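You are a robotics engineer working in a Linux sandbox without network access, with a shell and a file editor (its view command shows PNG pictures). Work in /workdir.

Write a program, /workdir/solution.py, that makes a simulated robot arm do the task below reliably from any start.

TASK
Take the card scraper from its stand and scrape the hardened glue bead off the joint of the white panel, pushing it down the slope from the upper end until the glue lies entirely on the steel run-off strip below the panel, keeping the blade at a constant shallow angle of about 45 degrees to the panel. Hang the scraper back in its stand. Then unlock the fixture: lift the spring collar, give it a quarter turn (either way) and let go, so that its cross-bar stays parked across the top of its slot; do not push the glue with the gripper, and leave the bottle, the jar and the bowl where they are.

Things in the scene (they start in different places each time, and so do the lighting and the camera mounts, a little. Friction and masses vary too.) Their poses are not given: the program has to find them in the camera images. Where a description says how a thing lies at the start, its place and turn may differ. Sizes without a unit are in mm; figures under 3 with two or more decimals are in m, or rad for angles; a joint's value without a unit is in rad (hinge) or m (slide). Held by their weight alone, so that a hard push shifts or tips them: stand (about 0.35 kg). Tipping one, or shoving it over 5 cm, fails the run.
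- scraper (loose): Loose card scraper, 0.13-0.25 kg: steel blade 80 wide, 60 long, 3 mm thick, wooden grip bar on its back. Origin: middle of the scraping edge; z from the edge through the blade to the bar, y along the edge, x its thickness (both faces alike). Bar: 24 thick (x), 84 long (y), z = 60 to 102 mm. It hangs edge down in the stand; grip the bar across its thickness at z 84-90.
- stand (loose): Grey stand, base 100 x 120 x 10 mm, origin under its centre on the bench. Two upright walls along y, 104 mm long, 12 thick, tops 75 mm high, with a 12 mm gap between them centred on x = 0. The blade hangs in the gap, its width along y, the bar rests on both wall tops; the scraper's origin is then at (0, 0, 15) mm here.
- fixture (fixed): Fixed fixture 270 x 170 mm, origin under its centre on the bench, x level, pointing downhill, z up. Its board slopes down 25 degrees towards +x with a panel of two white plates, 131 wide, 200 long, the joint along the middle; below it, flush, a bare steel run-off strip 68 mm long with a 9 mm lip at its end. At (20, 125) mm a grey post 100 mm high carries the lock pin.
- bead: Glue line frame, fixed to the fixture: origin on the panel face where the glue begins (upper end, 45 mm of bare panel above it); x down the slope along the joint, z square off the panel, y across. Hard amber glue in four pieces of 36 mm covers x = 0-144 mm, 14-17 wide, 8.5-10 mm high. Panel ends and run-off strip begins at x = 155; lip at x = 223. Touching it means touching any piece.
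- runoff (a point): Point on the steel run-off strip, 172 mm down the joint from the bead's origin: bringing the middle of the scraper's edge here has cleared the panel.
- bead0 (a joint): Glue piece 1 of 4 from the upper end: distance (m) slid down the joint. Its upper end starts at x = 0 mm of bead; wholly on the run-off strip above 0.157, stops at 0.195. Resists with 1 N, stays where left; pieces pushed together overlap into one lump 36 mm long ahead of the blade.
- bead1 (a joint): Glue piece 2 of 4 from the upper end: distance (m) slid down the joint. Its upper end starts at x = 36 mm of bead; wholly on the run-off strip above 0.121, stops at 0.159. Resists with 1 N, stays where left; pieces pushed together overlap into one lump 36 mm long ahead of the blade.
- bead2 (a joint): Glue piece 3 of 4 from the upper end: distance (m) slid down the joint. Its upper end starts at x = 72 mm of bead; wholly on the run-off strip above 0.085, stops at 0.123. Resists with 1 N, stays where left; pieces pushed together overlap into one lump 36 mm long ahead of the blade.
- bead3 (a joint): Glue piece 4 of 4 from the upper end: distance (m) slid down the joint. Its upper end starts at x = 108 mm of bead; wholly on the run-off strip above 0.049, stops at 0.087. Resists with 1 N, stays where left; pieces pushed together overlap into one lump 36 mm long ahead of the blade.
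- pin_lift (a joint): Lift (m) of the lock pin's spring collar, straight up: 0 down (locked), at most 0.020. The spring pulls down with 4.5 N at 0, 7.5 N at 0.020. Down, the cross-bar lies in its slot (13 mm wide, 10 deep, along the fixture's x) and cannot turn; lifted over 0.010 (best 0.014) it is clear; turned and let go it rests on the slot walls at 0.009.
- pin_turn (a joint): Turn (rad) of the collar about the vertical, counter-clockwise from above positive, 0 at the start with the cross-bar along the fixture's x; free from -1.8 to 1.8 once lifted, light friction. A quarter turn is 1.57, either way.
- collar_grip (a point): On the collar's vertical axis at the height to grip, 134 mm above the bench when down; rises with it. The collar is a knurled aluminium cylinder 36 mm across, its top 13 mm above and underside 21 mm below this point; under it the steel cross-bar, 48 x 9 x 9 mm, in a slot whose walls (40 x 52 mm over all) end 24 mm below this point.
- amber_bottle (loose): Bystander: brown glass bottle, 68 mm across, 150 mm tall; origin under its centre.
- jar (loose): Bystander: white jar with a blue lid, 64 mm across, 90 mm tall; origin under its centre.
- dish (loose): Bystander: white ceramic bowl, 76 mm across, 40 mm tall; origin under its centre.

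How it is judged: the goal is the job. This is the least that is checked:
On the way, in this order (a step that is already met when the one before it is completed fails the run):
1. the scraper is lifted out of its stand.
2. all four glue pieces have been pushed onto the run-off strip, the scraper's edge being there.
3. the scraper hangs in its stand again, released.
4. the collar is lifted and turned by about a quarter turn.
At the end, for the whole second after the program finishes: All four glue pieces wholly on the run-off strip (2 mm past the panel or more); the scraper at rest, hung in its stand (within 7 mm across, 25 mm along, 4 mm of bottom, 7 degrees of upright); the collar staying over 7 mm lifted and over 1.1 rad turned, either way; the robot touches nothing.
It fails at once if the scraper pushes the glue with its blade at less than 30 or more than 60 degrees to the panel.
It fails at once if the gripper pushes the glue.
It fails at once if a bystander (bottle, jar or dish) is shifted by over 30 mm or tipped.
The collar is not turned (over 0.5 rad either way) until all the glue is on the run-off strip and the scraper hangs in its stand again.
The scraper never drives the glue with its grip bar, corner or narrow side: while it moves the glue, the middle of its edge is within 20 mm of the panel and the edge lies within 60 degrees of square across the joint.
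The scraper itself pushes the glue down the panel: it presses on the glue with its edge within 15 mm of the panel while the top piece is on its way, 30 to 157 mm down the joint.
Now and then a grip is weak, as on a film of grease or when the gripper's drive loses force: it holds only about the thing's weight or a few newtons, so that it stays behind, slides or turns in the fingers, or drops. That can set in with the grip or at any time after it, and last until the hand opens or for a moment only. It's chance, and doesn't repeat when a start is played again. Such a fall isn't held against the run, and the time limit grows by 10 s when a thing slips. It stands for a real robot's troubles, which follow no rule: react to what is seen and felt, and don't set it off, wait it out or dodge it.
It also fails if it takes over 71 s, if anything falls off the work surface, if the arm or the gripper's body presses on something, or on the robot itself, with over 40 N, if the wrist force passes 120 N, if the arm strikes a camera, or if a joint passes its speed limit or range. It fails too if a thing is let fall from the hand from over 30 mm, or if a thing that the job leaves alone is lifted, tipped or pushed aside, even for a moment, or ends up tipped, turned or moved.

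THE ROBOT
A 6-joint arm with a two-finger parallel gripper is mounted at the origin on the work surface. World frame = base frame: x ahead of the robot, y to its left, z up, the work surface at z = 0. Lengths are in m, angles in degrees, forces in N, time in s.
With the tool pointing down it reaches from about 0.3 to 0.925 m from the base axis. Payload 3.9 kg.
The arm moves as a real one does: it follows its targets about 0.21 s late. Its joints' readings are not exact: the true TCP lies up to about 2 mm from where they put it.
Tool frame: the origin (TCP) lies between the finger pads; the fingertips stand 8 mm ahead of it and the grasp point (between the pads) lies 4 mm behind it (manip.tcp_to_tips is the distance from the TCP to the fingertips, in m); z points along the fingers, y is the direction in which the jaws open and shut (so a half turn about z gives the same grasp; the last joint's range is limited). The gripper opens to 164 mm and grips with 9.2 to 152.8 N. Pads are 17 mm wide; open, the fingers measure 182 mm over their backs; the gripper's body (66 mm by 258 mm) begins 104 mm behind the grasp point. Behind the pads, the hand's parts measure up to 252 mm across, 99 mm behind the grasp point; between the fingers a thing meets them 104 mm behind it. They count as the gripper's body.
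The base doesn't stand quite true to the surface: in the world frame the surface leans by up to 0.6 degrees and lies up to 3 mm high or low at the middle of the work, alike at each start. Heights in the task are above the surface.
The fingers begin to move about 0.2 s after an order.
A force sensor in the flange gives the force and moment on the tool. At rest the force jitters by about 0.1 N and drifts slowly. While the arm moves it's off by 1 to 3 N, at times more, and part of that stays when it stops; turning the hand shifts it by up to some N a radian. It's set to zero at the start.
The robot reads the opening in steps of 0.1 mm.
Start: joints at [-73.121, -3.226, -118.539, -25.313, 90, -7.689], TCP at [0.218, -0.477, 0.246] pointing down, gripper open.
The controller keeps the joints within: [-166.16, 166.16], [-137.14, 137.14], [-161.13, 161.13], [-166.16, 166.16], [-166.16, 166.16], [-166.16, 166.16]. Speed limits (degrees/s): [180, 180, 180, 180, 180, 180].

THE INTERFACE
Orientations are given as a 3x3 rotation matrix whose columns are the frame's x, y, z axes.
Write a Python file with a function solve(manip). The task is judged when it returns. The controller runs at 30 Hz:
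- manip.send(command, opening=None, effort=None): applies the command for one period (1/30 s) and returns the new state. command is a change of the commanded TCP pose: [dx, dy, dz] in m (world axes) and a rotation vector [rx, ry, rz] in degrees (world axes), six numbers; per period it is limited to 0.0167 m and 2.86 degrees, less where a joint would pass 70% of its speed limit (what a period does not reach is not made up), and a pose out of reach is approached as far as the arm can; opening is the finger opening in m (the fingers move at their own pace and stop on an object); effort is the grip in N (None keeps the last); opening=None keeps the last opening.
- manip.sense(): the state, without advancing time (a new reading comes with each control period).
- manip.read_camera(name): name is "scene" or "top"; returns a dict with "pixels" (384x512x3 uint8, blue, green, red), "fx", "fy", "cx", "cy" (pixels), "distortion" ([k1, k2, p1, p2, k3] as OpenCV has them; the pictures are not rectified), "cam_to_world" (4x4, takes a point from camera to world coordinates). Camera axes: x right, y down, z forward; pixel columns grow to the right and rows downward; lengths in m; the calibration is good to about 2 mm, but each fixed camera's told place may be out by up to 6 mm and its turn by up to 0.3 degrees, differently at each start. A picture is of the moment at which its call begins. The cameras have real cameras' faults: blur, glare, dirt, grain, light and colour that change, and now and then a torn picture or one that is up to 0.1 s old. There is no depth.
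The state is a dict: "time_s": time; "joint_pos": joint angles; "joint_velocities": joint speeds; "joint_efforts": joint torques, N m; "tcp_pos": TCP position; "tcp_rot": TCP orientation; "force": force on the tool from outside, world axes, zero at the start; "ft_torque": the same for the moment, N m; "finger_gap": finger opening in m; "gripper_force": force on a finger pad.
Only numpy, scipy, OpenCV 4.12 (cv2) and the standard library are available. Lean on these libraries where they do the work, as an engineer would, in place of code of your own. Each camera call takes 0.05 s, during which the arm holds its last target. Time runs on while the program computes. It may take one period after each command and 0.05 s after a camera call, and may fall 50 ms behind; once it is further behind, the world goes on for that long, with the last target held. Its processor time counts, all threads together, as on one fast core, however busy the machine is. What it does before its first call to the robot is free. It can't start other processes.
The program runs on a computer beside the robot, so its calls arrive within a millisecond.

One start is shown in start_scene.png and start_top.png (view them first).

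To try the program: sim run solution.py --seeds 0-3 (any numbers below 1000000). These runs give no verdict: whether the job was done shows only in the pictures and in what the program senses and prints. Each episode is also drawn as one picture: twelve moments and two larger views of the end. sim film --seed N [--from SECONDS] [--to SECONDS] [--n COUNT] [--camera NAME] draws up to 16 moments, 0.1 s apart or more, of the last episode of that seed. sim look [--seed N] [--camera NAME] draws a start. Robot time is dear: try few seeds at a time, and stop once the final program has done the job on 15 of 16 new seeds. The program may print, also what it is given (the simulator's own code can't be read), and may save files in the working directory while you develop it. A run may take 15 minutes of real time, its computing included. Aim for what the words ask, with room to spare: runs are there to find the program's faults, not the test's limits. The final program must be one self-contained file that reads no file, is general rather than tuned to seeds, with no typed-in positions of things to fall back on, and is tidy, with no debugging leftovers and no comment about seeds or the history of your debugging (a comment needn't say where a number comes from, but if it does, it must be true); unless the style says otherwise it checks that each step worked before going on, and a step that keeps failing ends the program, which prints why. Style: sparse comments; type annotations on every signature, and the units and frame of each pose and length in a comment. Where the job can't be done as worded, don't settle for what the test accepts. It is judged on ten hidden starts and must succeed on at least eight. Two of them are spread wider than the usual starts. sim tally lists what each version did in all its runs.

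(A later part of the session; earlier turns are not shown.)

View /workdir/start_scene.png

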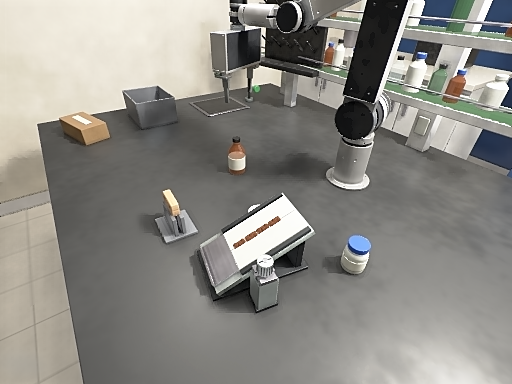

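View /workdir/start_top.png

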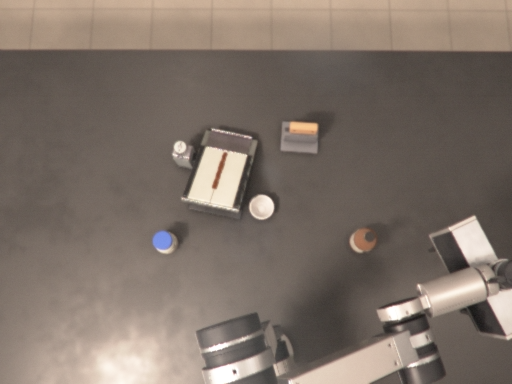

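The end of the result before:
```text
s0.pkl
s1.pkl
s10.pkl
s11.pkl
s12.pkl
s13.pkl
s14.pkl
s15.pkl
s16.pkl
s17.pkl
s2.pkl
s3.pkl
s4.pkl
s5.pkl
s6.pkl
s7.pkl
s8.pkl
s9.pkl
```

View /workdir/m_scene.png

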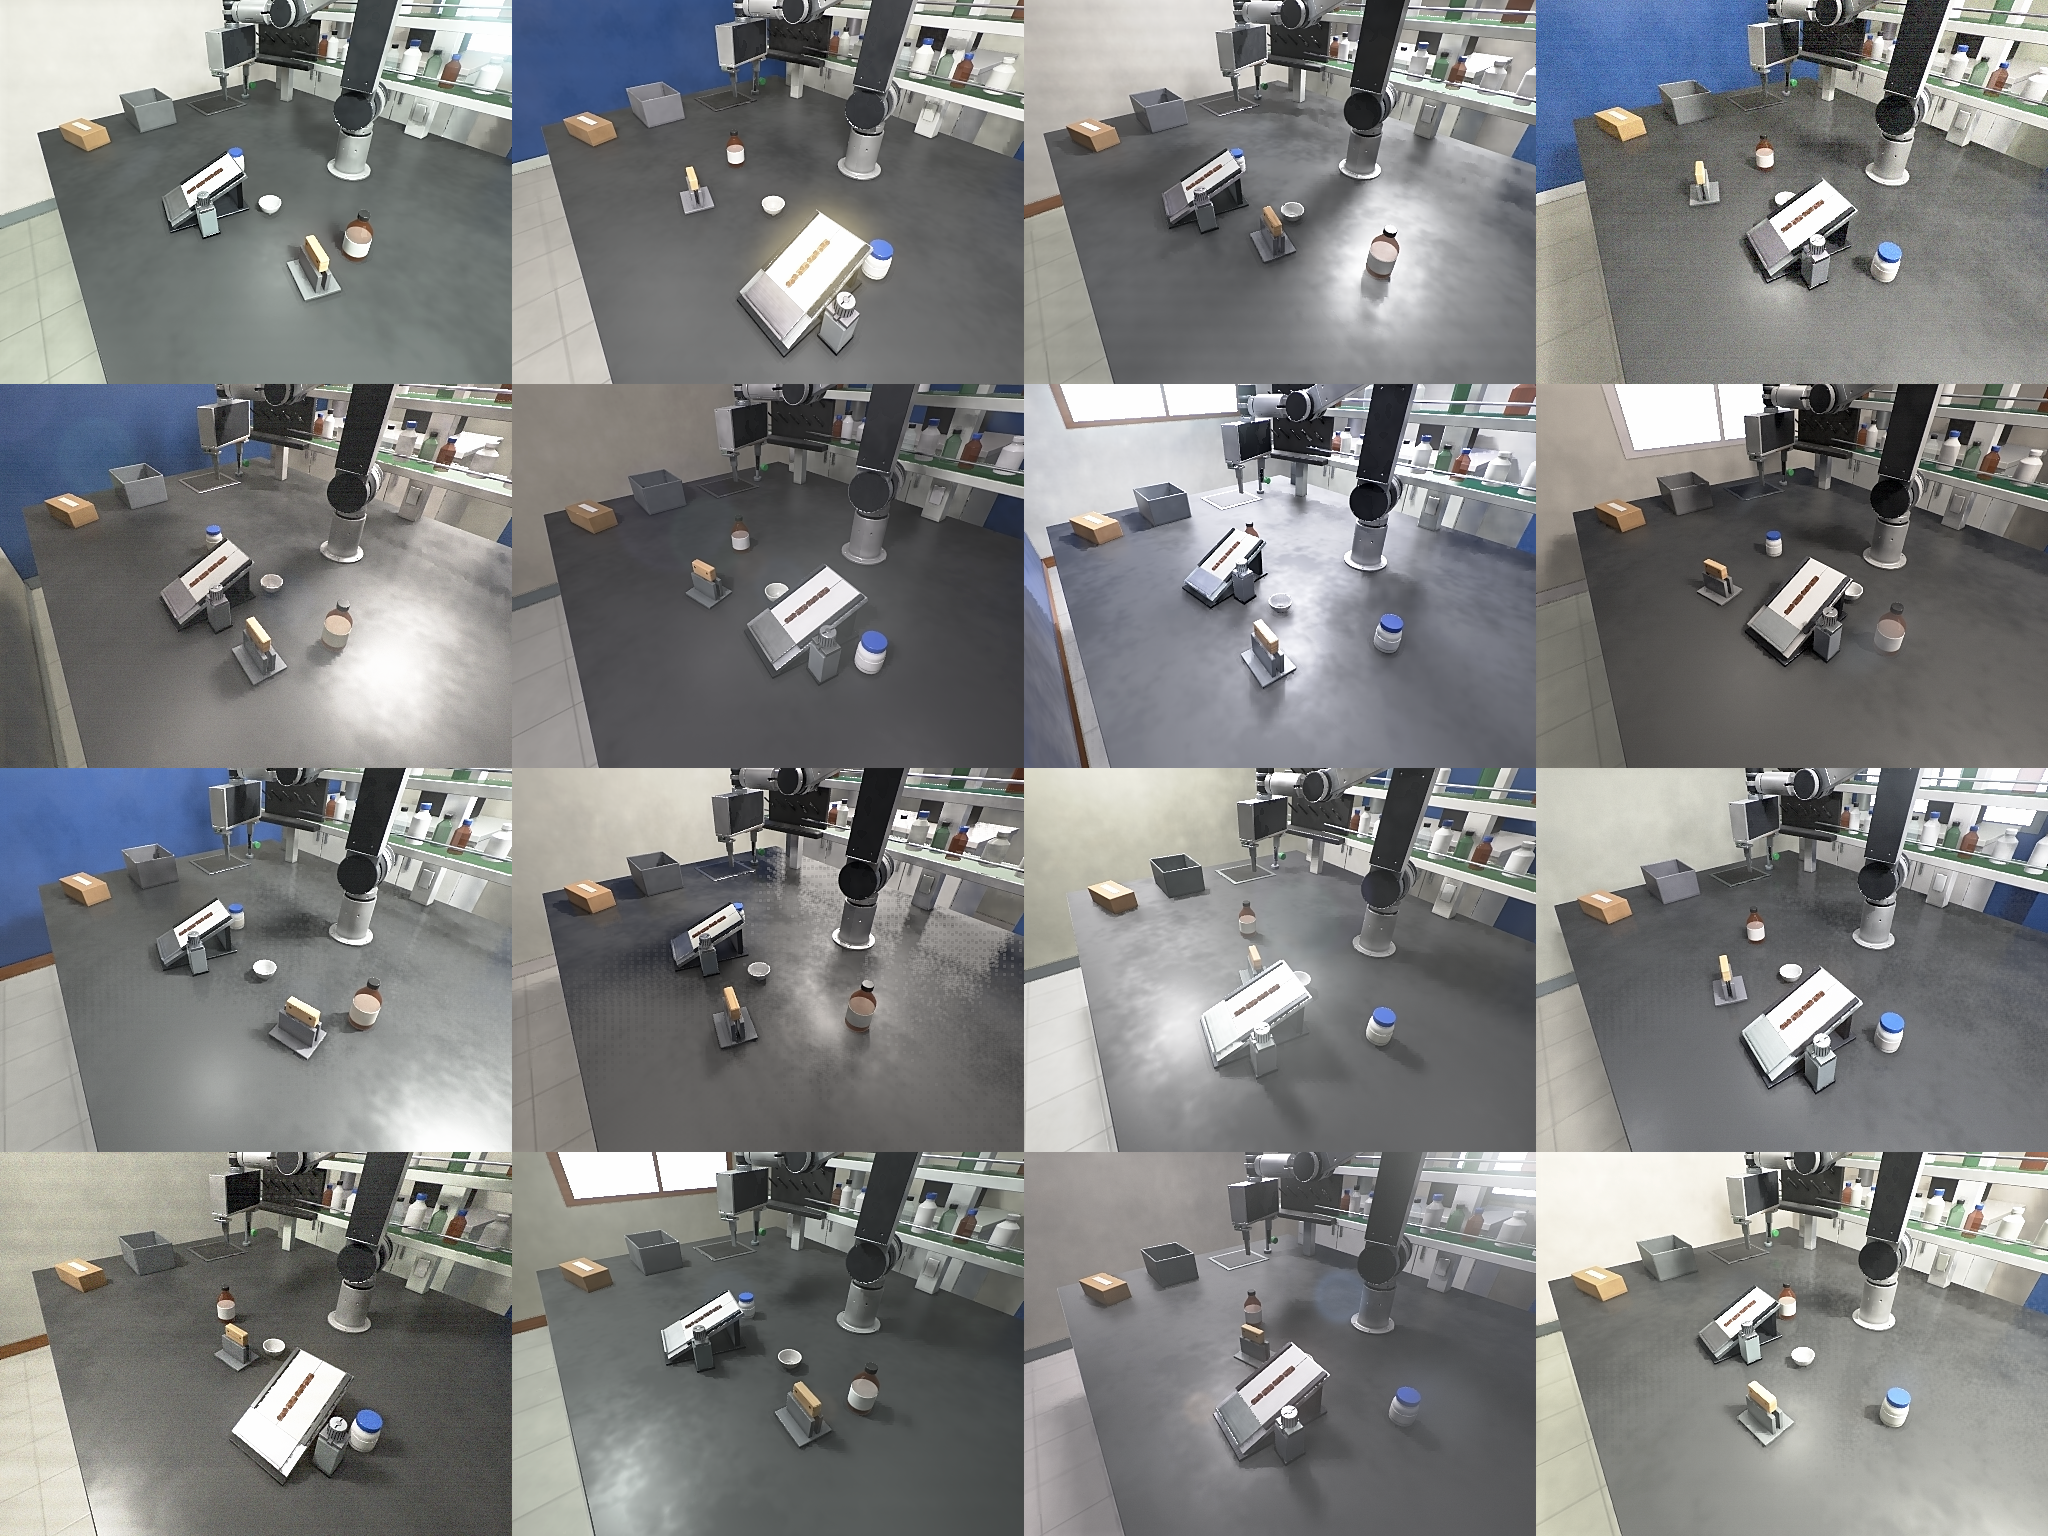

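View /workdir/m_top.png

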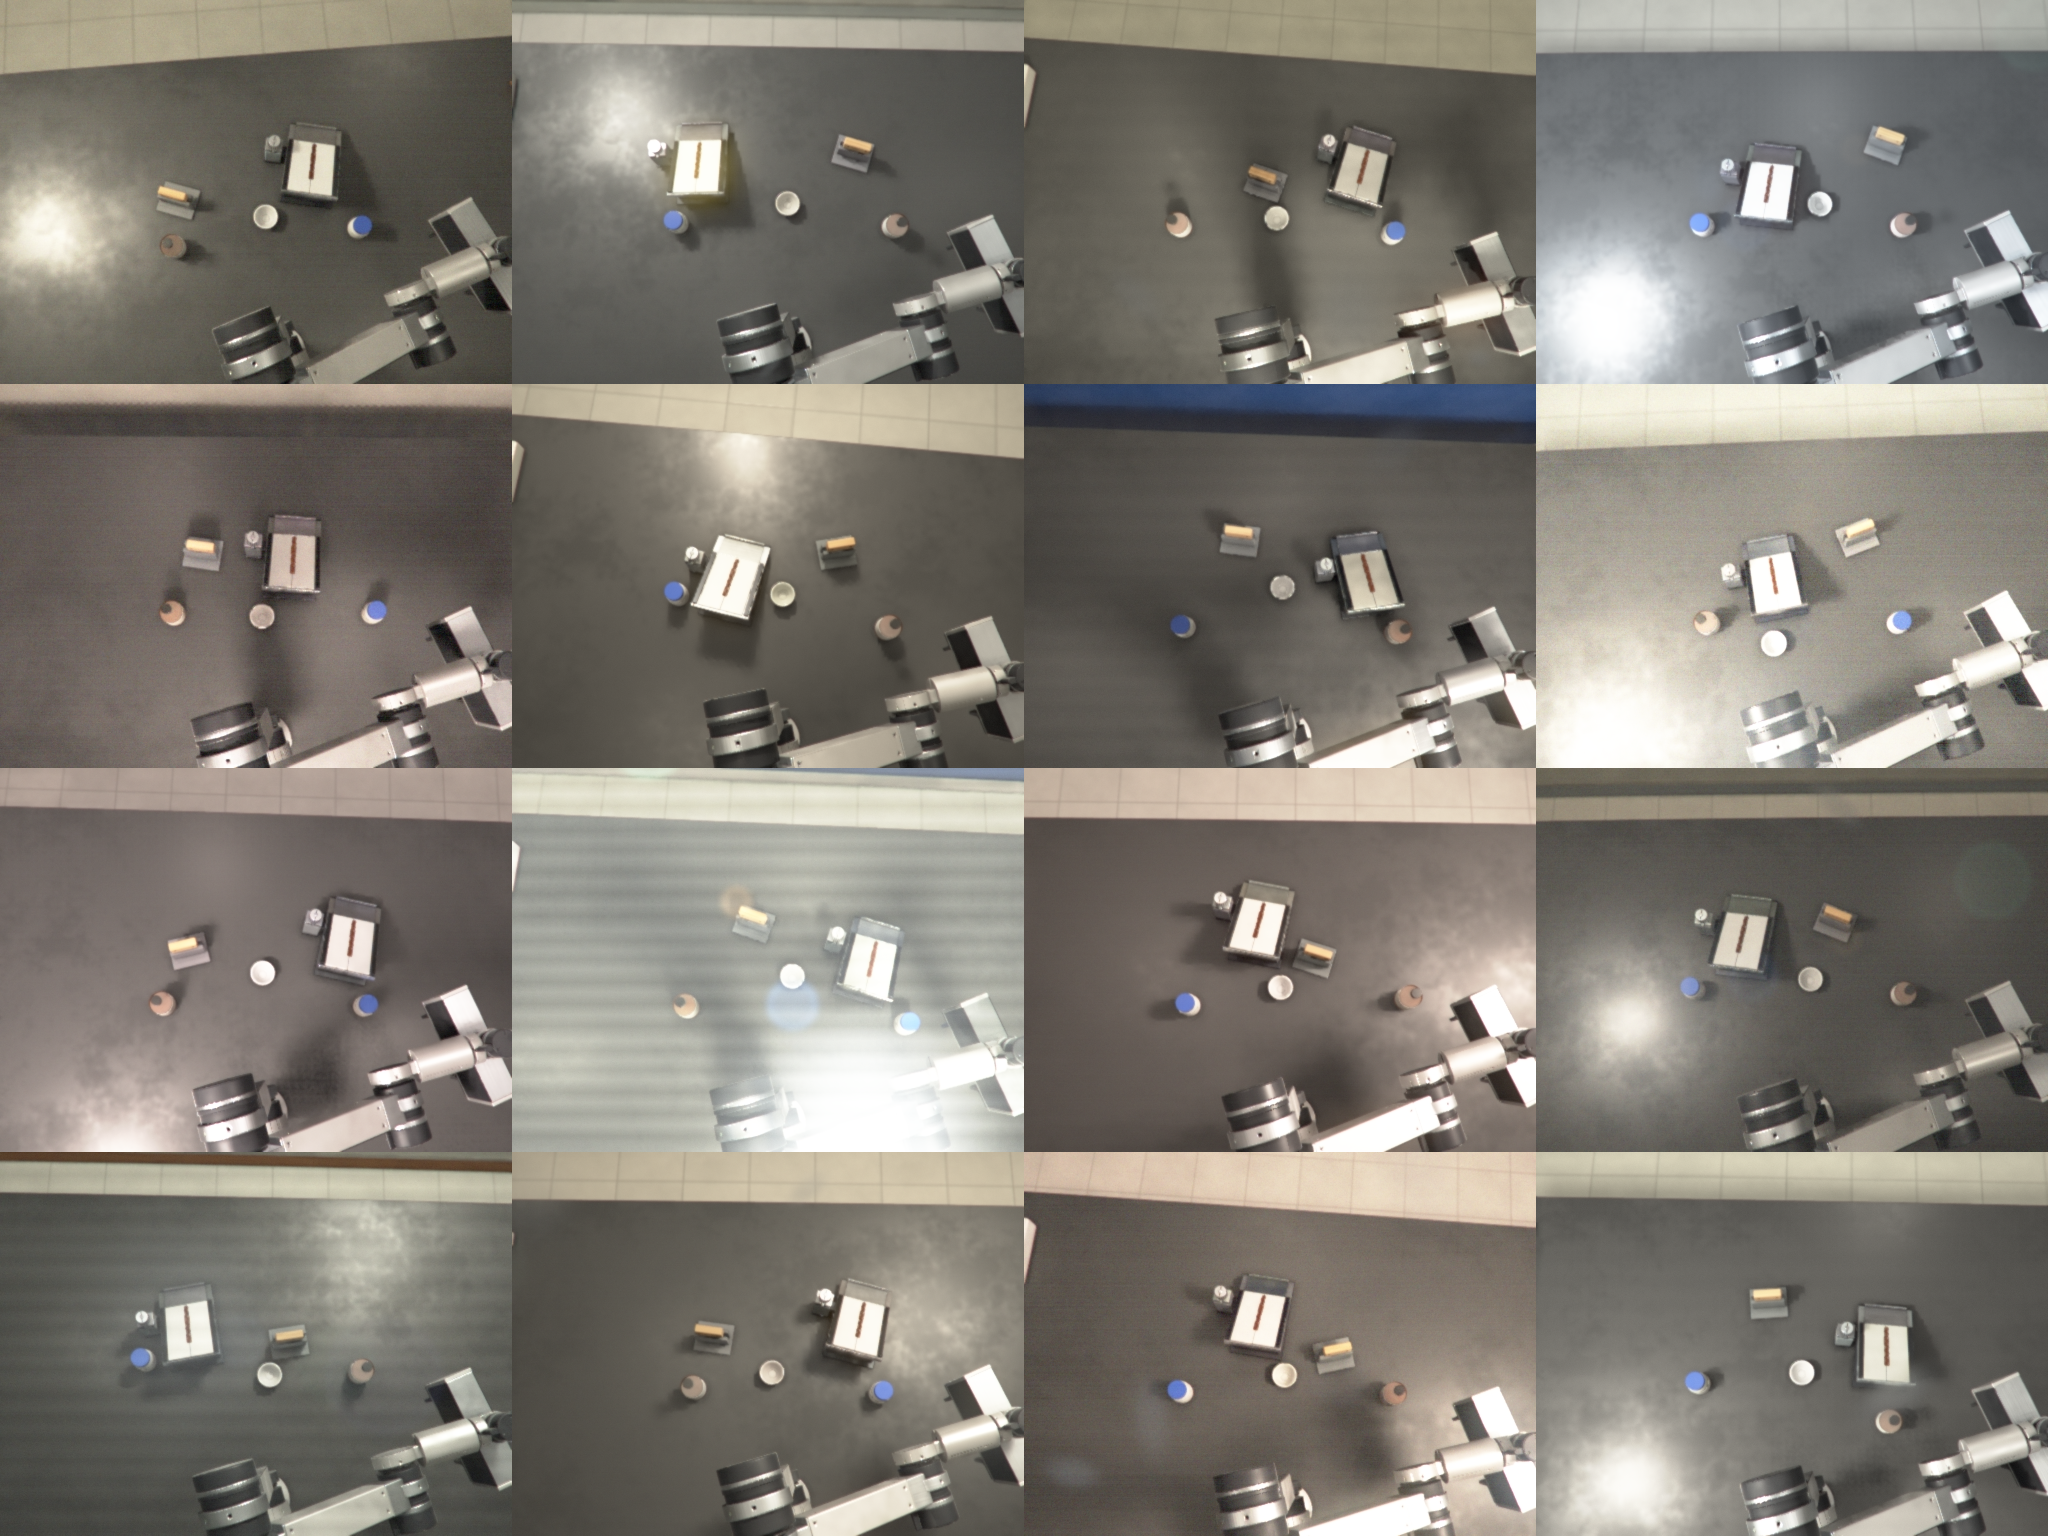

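```bash
cd /workdir; python3 -c "
import pickle,cv2,numpy as np
def g(n,c): return np.mean([f['pixels'] for f in pickle.load(open(f'data/s{n}.pkl','rb'))[c]],0).astype('uint8')
def z(n,c,x,y,w): return cv2.resize(g(n,c)[y:y+w,x:x+w],(900,900),interpolation=cv2.INTER_CUBIC)
cv2.imwrite('z.png',np.vstack([np.hstack([z(0,'scene',200,195,180),z(13,'scene',190,170,180)]),np.hstack([z(10,'scene',250,205,100),z(0,'top',115,115,200)])]))
"
```

View /workdir/z.png

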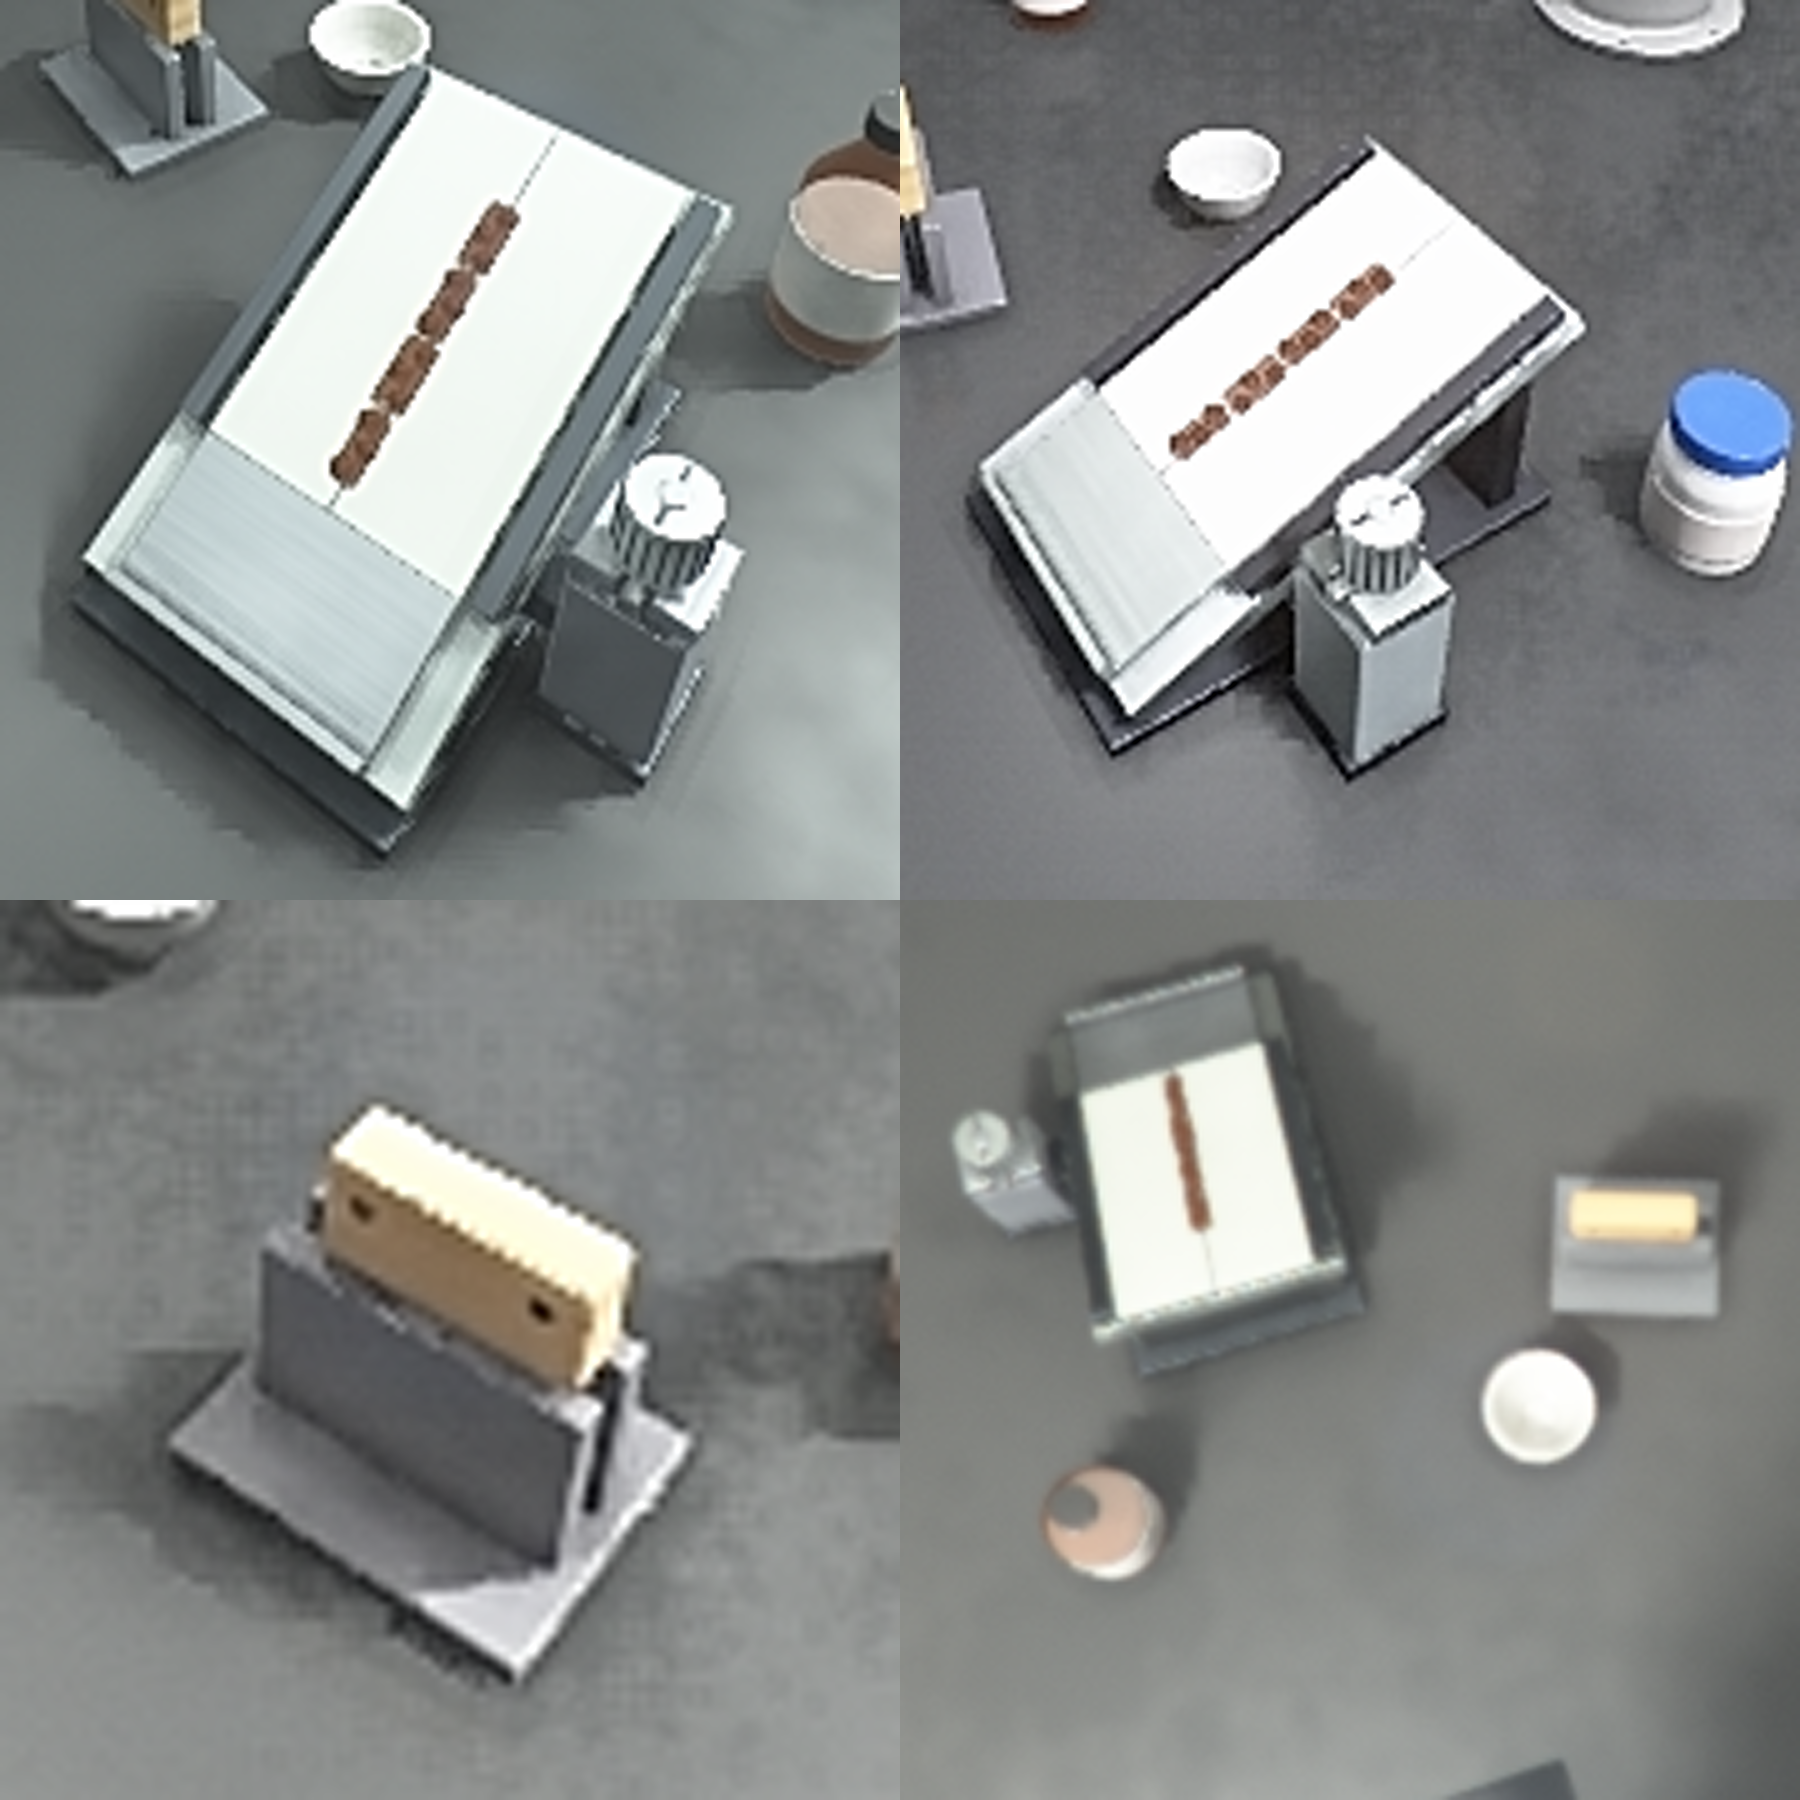

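```bash
cd /workdir; cat > t1.py <<'E'
import pickle,cv2,numpy as np
def g(n,c): return np.median([f['pixels'] for f in pickle.load(open(f'data/s{n}.pkl','rb'))[c]],0).astype('float32')
def wood(im):
    mid=im[120:300,100:400].reshape(-1,3); m=np.median(mid,0)
    w=im*(m.mean()/m)
    return (w[...,2]+w[...,1])/2-w[...,0]
A=[];B=[];C=[]
for n in range(2,18):
    im=g(n,'top'); b=cv2.GaussianBlur(im,(0,0),0.8)
    bh=cv2.morphologyEx(b[...,0],cv2.MORPH_BLACKHAT,cv2.getStructuringElement(cv2.MORPH_ELLIPSE,(13,13)))
    A.append(np.clip(bh*1.5,0,255)[90:290,120:420]);B.append(np.clip(wood(im)*2+60,0,255)[90:290,120:420]);C.append(np.clip(wood(g(n,'scene'))*2+60,0,255)[130:330,120:420])
t=lambda a:np.vstack([np.hstack(a[i*8:i*8+8]) for i in range(2)])
cv2.imwrite('z.png',np.vstack([t(A),t(B),t(C)]))
E
python3 t1.py
```

View /workdir/z.png

```text
[ WARN:0@2.598] global loadsave.cpp:1063 imwrite_ Unsupported depth image for selected encoder is fallbacked to CV_8U.
```

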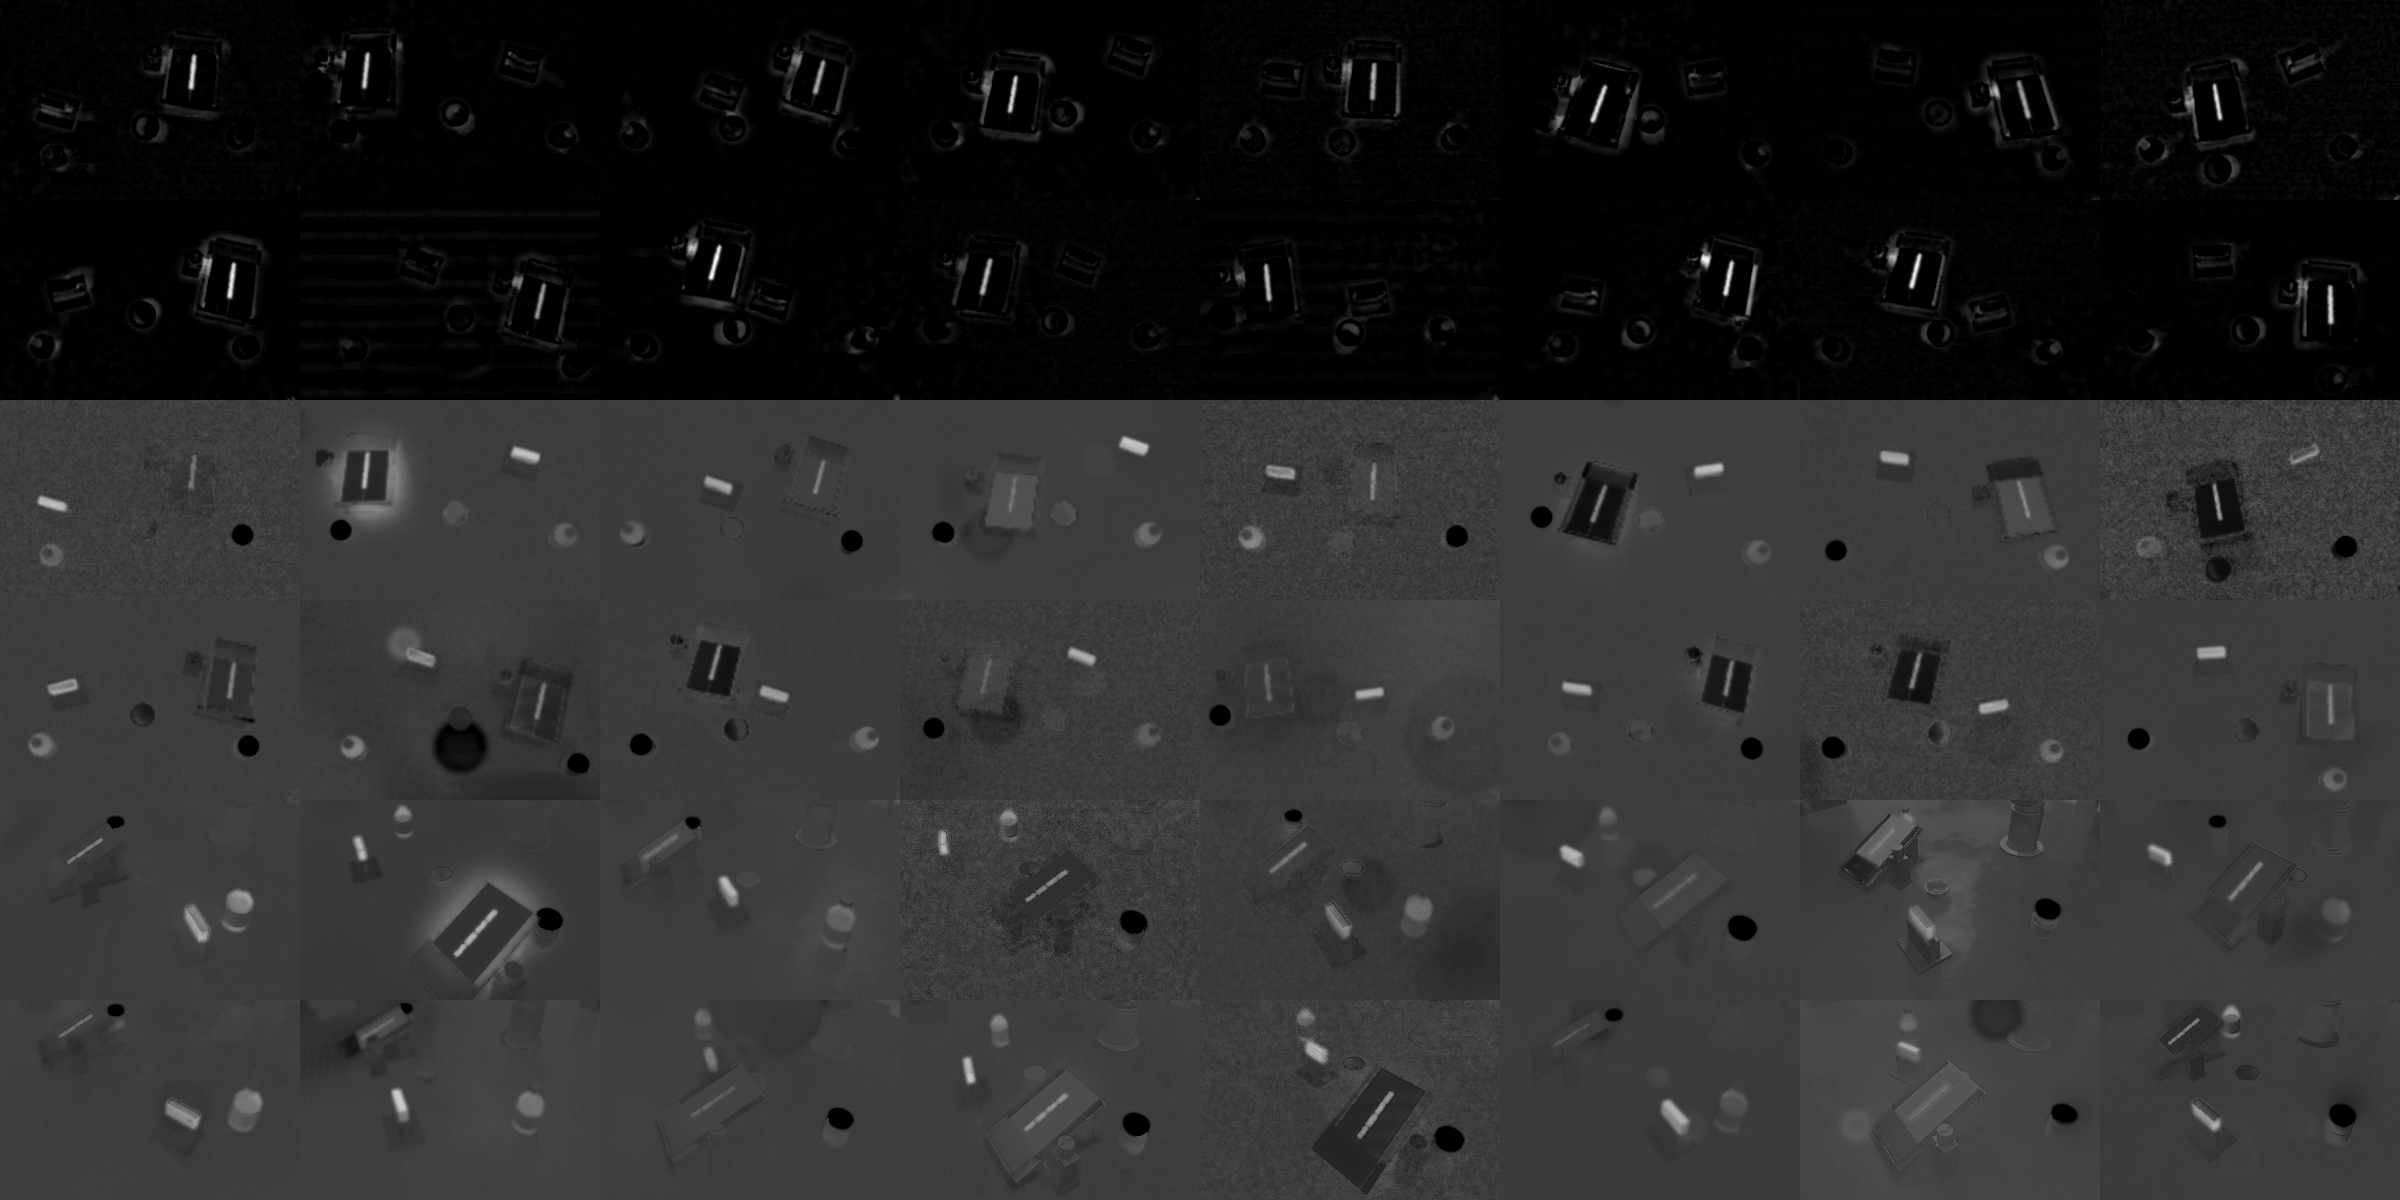

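```bash
cd /workdir; cat > vis0.py <<'E'
import pickle,cv2,numpy as np
from scipy.spatial.transform import Rotation as Rot
from scipy import optimize, ndimage
class View:
    def __init__(s,frames):
        f=frames[0]; s.im=np.median([x['pixels'] for x in frames],0).astype('float32')
        s.T=f['cam_to_world']; s.K=np.array([[f['fx'],0,f['cx']],[0,f['fy'],f['cy']],[0,0,1]]); s.d=f['distortion']
    def proj(s,p):
        c=(p-s.T[:3,3])@s.T[:3,:3]; u=c[...,:2]/c[...,2:]; u=u*(1+s.d[0]*(u**2).sum(-1,keepdims=True))
        return u*[s.K[0,0],s.K[1,1]]+s.K[:2,2]
    def back(s,uv,z):
        u=cv2.undistortPoints(np.array(uv,float).reshape(-1,1,2),s.K,s.d).reshape(-1,2)
        r=np.c_[u,np.ones(len(u))]@s.T[:3,:3].T
        return s.T[:3,3]+r*((z-s.T[2,3])/r[:,2])[:,None]
def load(n):
    d=pickle.load(open(f'data/s{n}.pkl','rb')); return View(d['top']),View(d['scene'])
E
cat > t2.py <<'E'
from vis0 import *
def glue(v):
    b=cv2.GaussianBlur(v.im,(0,0),0.8)
    bh=cv2.morphologyEx(b[...,0],cv2.MORPH_BLACKHAT,cv2.getStructuringElement(cv2.MORPH_ELLIPSE,(13,13)))
    return bh
res=[]
for n in range(18):
    t,s=load(n)
    bh=glue(t); bh[290:]=0; bh[:100]=0; bh[:,415:]=0
    lab,k=ndimage.label(bh>0.5*bh.max()); sz=ndimage.sum(bh,lab,range(1,k+1)); ys,xs=np.nonzero(lab==1+np.argmax(sz))
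    P=t.back(np.c_[xs,ys],0.11); c=P.mean(0); a=np.linalg.svd(P-c)[2][0]; a*=np.sign(a[0]); yaw=np.arctan2(a[1],a[0])
    # rectified panel images for a range of heights
    def frame(p): 
        R=(Rot.from_euler('z',p[3])*Rot.from_euler('y',25,degrees=True)).as_matrix(); return R,np.array(p[:3])-R[:,0]*0.072
    L=np.linspace
    pairs=[]
    for sg in(1,-1):
        pairs+=[((x,sg*.0625,0),(x,sg*.0685,0)) for x in L(-.04,.15,20)]
        pairs+=[((x,sg*.011,0.004),(x,sg*.005,0.004)) for x in L(.005,.14,15)]
    pairs+=[((.152,y,0),(.158,y,0)) for y in L(-.055,.055,14)]
    pairs+=[((-.003,y,0.003),(.003,y,0.003)) for y in L(-.004,.004,8)]
    pairs=np.array(pairs)
    def sc(p,sig):
        R,o=frame(p); tot=0
        for v in (t,s):
            uv=v.proj(pairs@R.T+o); I=ndimage.map_coordinates(v.b[sig],[uv[...,1],uv[...,0]],order=1); tot+=(I[:,0]-I[:,1]).mean()
        return -tot
    for v in(t,s): v.b={g:cv2.GaussianBlur(v.im[...,0],(0,0),g) for g in(2,0.8)}
    best=None
    for z in (0.09,0.1,0.11,0.12,0.13):
        p=np.r_[t.back(np.c_[xs,ys],z+.004).mean(0)[:2],z,yaw]
        for g in(2,.8):
            r=optimize.minimize(sc,p,args=(g,),method='Nelder-Mead',options=dict(initial_simplex=p+np.vstack([np.zeros(4),np.diag([.004,.004,.004,.03])]),xatol=1e-4)); p=r.x
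        if best is None or r.fun<best.fun: best=r
    R,o=frame(best.x); print(n,o.round(4),np.degrees(best.x[3]).round(1),round(best.fun,1)); res.append((o,best.x[3]))
pickle.dump(res,open('fx.pkl','wb')); print(np.mean([r[0][2] for r in res]))
E
python3 t2.py
```

```text
0 [0.4891 0.2567 0.1543] 13.8 -143.5
1 [ 0.43   -0.1046  0.1355] -15.5 -139.6
2 [ 0.501  -0.138   0.1219] -13.0 -139.6
3 [0.4934 0.2699 0.1224] 2.8 -128.0
4 [ 0.521  -0.1879  0.1299] -13.2 -123.8
5 [0.4395 0.1068 0.1307] -6.7 -182.2
6 [ 0.4937 -0.0838  0.1274] -3.6 -135.0
7 [0.3948 0.1751 0.1272] -8.7 -145.9
8 [ 0.437  -0.2543  0.1283] 9.5 -127.1
9 [0.4226 0.0794 0.1261] 8.8 -165.6
10 [ 0.4755 -0.2534  0.1268] -11.3 -153.9
11 [ 0.4388 -0.2533  0.1298] -14.7 -112.4
12 [0.5441 0.1075 0.1281] -10.5 -141.5
13 [0.4948 0.2022 0.1331] -7.8 -152.5
14 [0.4585 0.2271 0.13  ] 11.6 -169.0
15 [ 0.4864 -0.2124  0.1262] -14.6 -137.5
16 [0.5188 0.1237 0.1136] -4.7 -162.6
17 [ 0.4194 -0.219   0.1338] -4.1 -124.6
0.12917949260195713
```

```bash
cd /workdir; cat > vis.py <<'E'
import cv2
import numpy as np
from scipy import ndimage, optimize
from scipy.spatial.transform import Rotation

Array = np.ndarray
def pose(xyz=(0,0,0), rot=None):
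    out = np.eye(4); out[:3,3]=xyz
    if rot is not None: out[:3,:3]=rot
    return out
def turn(axis,deg): return Rotation.from_euler(axis,deg,degrees=True).as_matrix()
def apply(T,p): return np.asarray(p)@T[:3,:3].T+T[:3,3]
E
cat > t3.py <<'E'
from vis0 import *
from vis import *
res=pickle.load(open('fx.pkl','rb'))
BEAD=pose((-0.080,0,0.128),turn('y',25))
out=[]
for n in (3,9,13,14,7,12):
    t,s=load(n); o,yaw=res[n]
    # keep the scene view's alignment
    q=s.back(s.proj(o),0.128)[0]
    F=pose((0,0,0),turn('z',np.degrees(yaw))); F[:3,3]=q-F[:3,:3]@BEAD[:3,3]
    B=F@BEAD
    rect=lambda x0,x1,y0,y1,z:np.array([(x0,y0,z),(x1,y0,z),(x1,y1,z),(x0,y1,z)])
    a=np.linspace(0,6.28,20)
    polys=[apply(B,rect(-.045,.155,-.0655,.0655,0)),apply(B,rect(.155,.223,-.0655,.0655,0)),apply(B,rect(0,.144,-.008,.008,.004)),apply(F,rect(-.135,.135,-.085,.085,0)),apply(F,rect(0,.04,.099,.151,.11)),apply(F,rect(0,.04,.099,.151,0)),apply(F,np.c_[.02+.018*np.cos(a),.125+.018*np.sin(a),a*0+.147])]
    c=s.proj(apply(F,(0,0.03,.07))).astype(int)-85; k=4
    im=cv2.resize(s.im[c[1]:c[1]+170,c[0]:c[0]+170],None,fx=k,fy=k,interpolation=cv2.INTER_CUBIC).clip(0,255).astype('uint8')
    for p in polys: cv2.polylines(im,[((s.proj(p)-c+.5)*k-.5).round().astype(np.int32)],True,(0,0,255),1)
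    out.append(im)
cv2.imwrite('z.png',np.vstack([np.hstack(out[:3]),np.hstack(out[3:])]))
E
python3 t3.py
```

View /workdir/z.png

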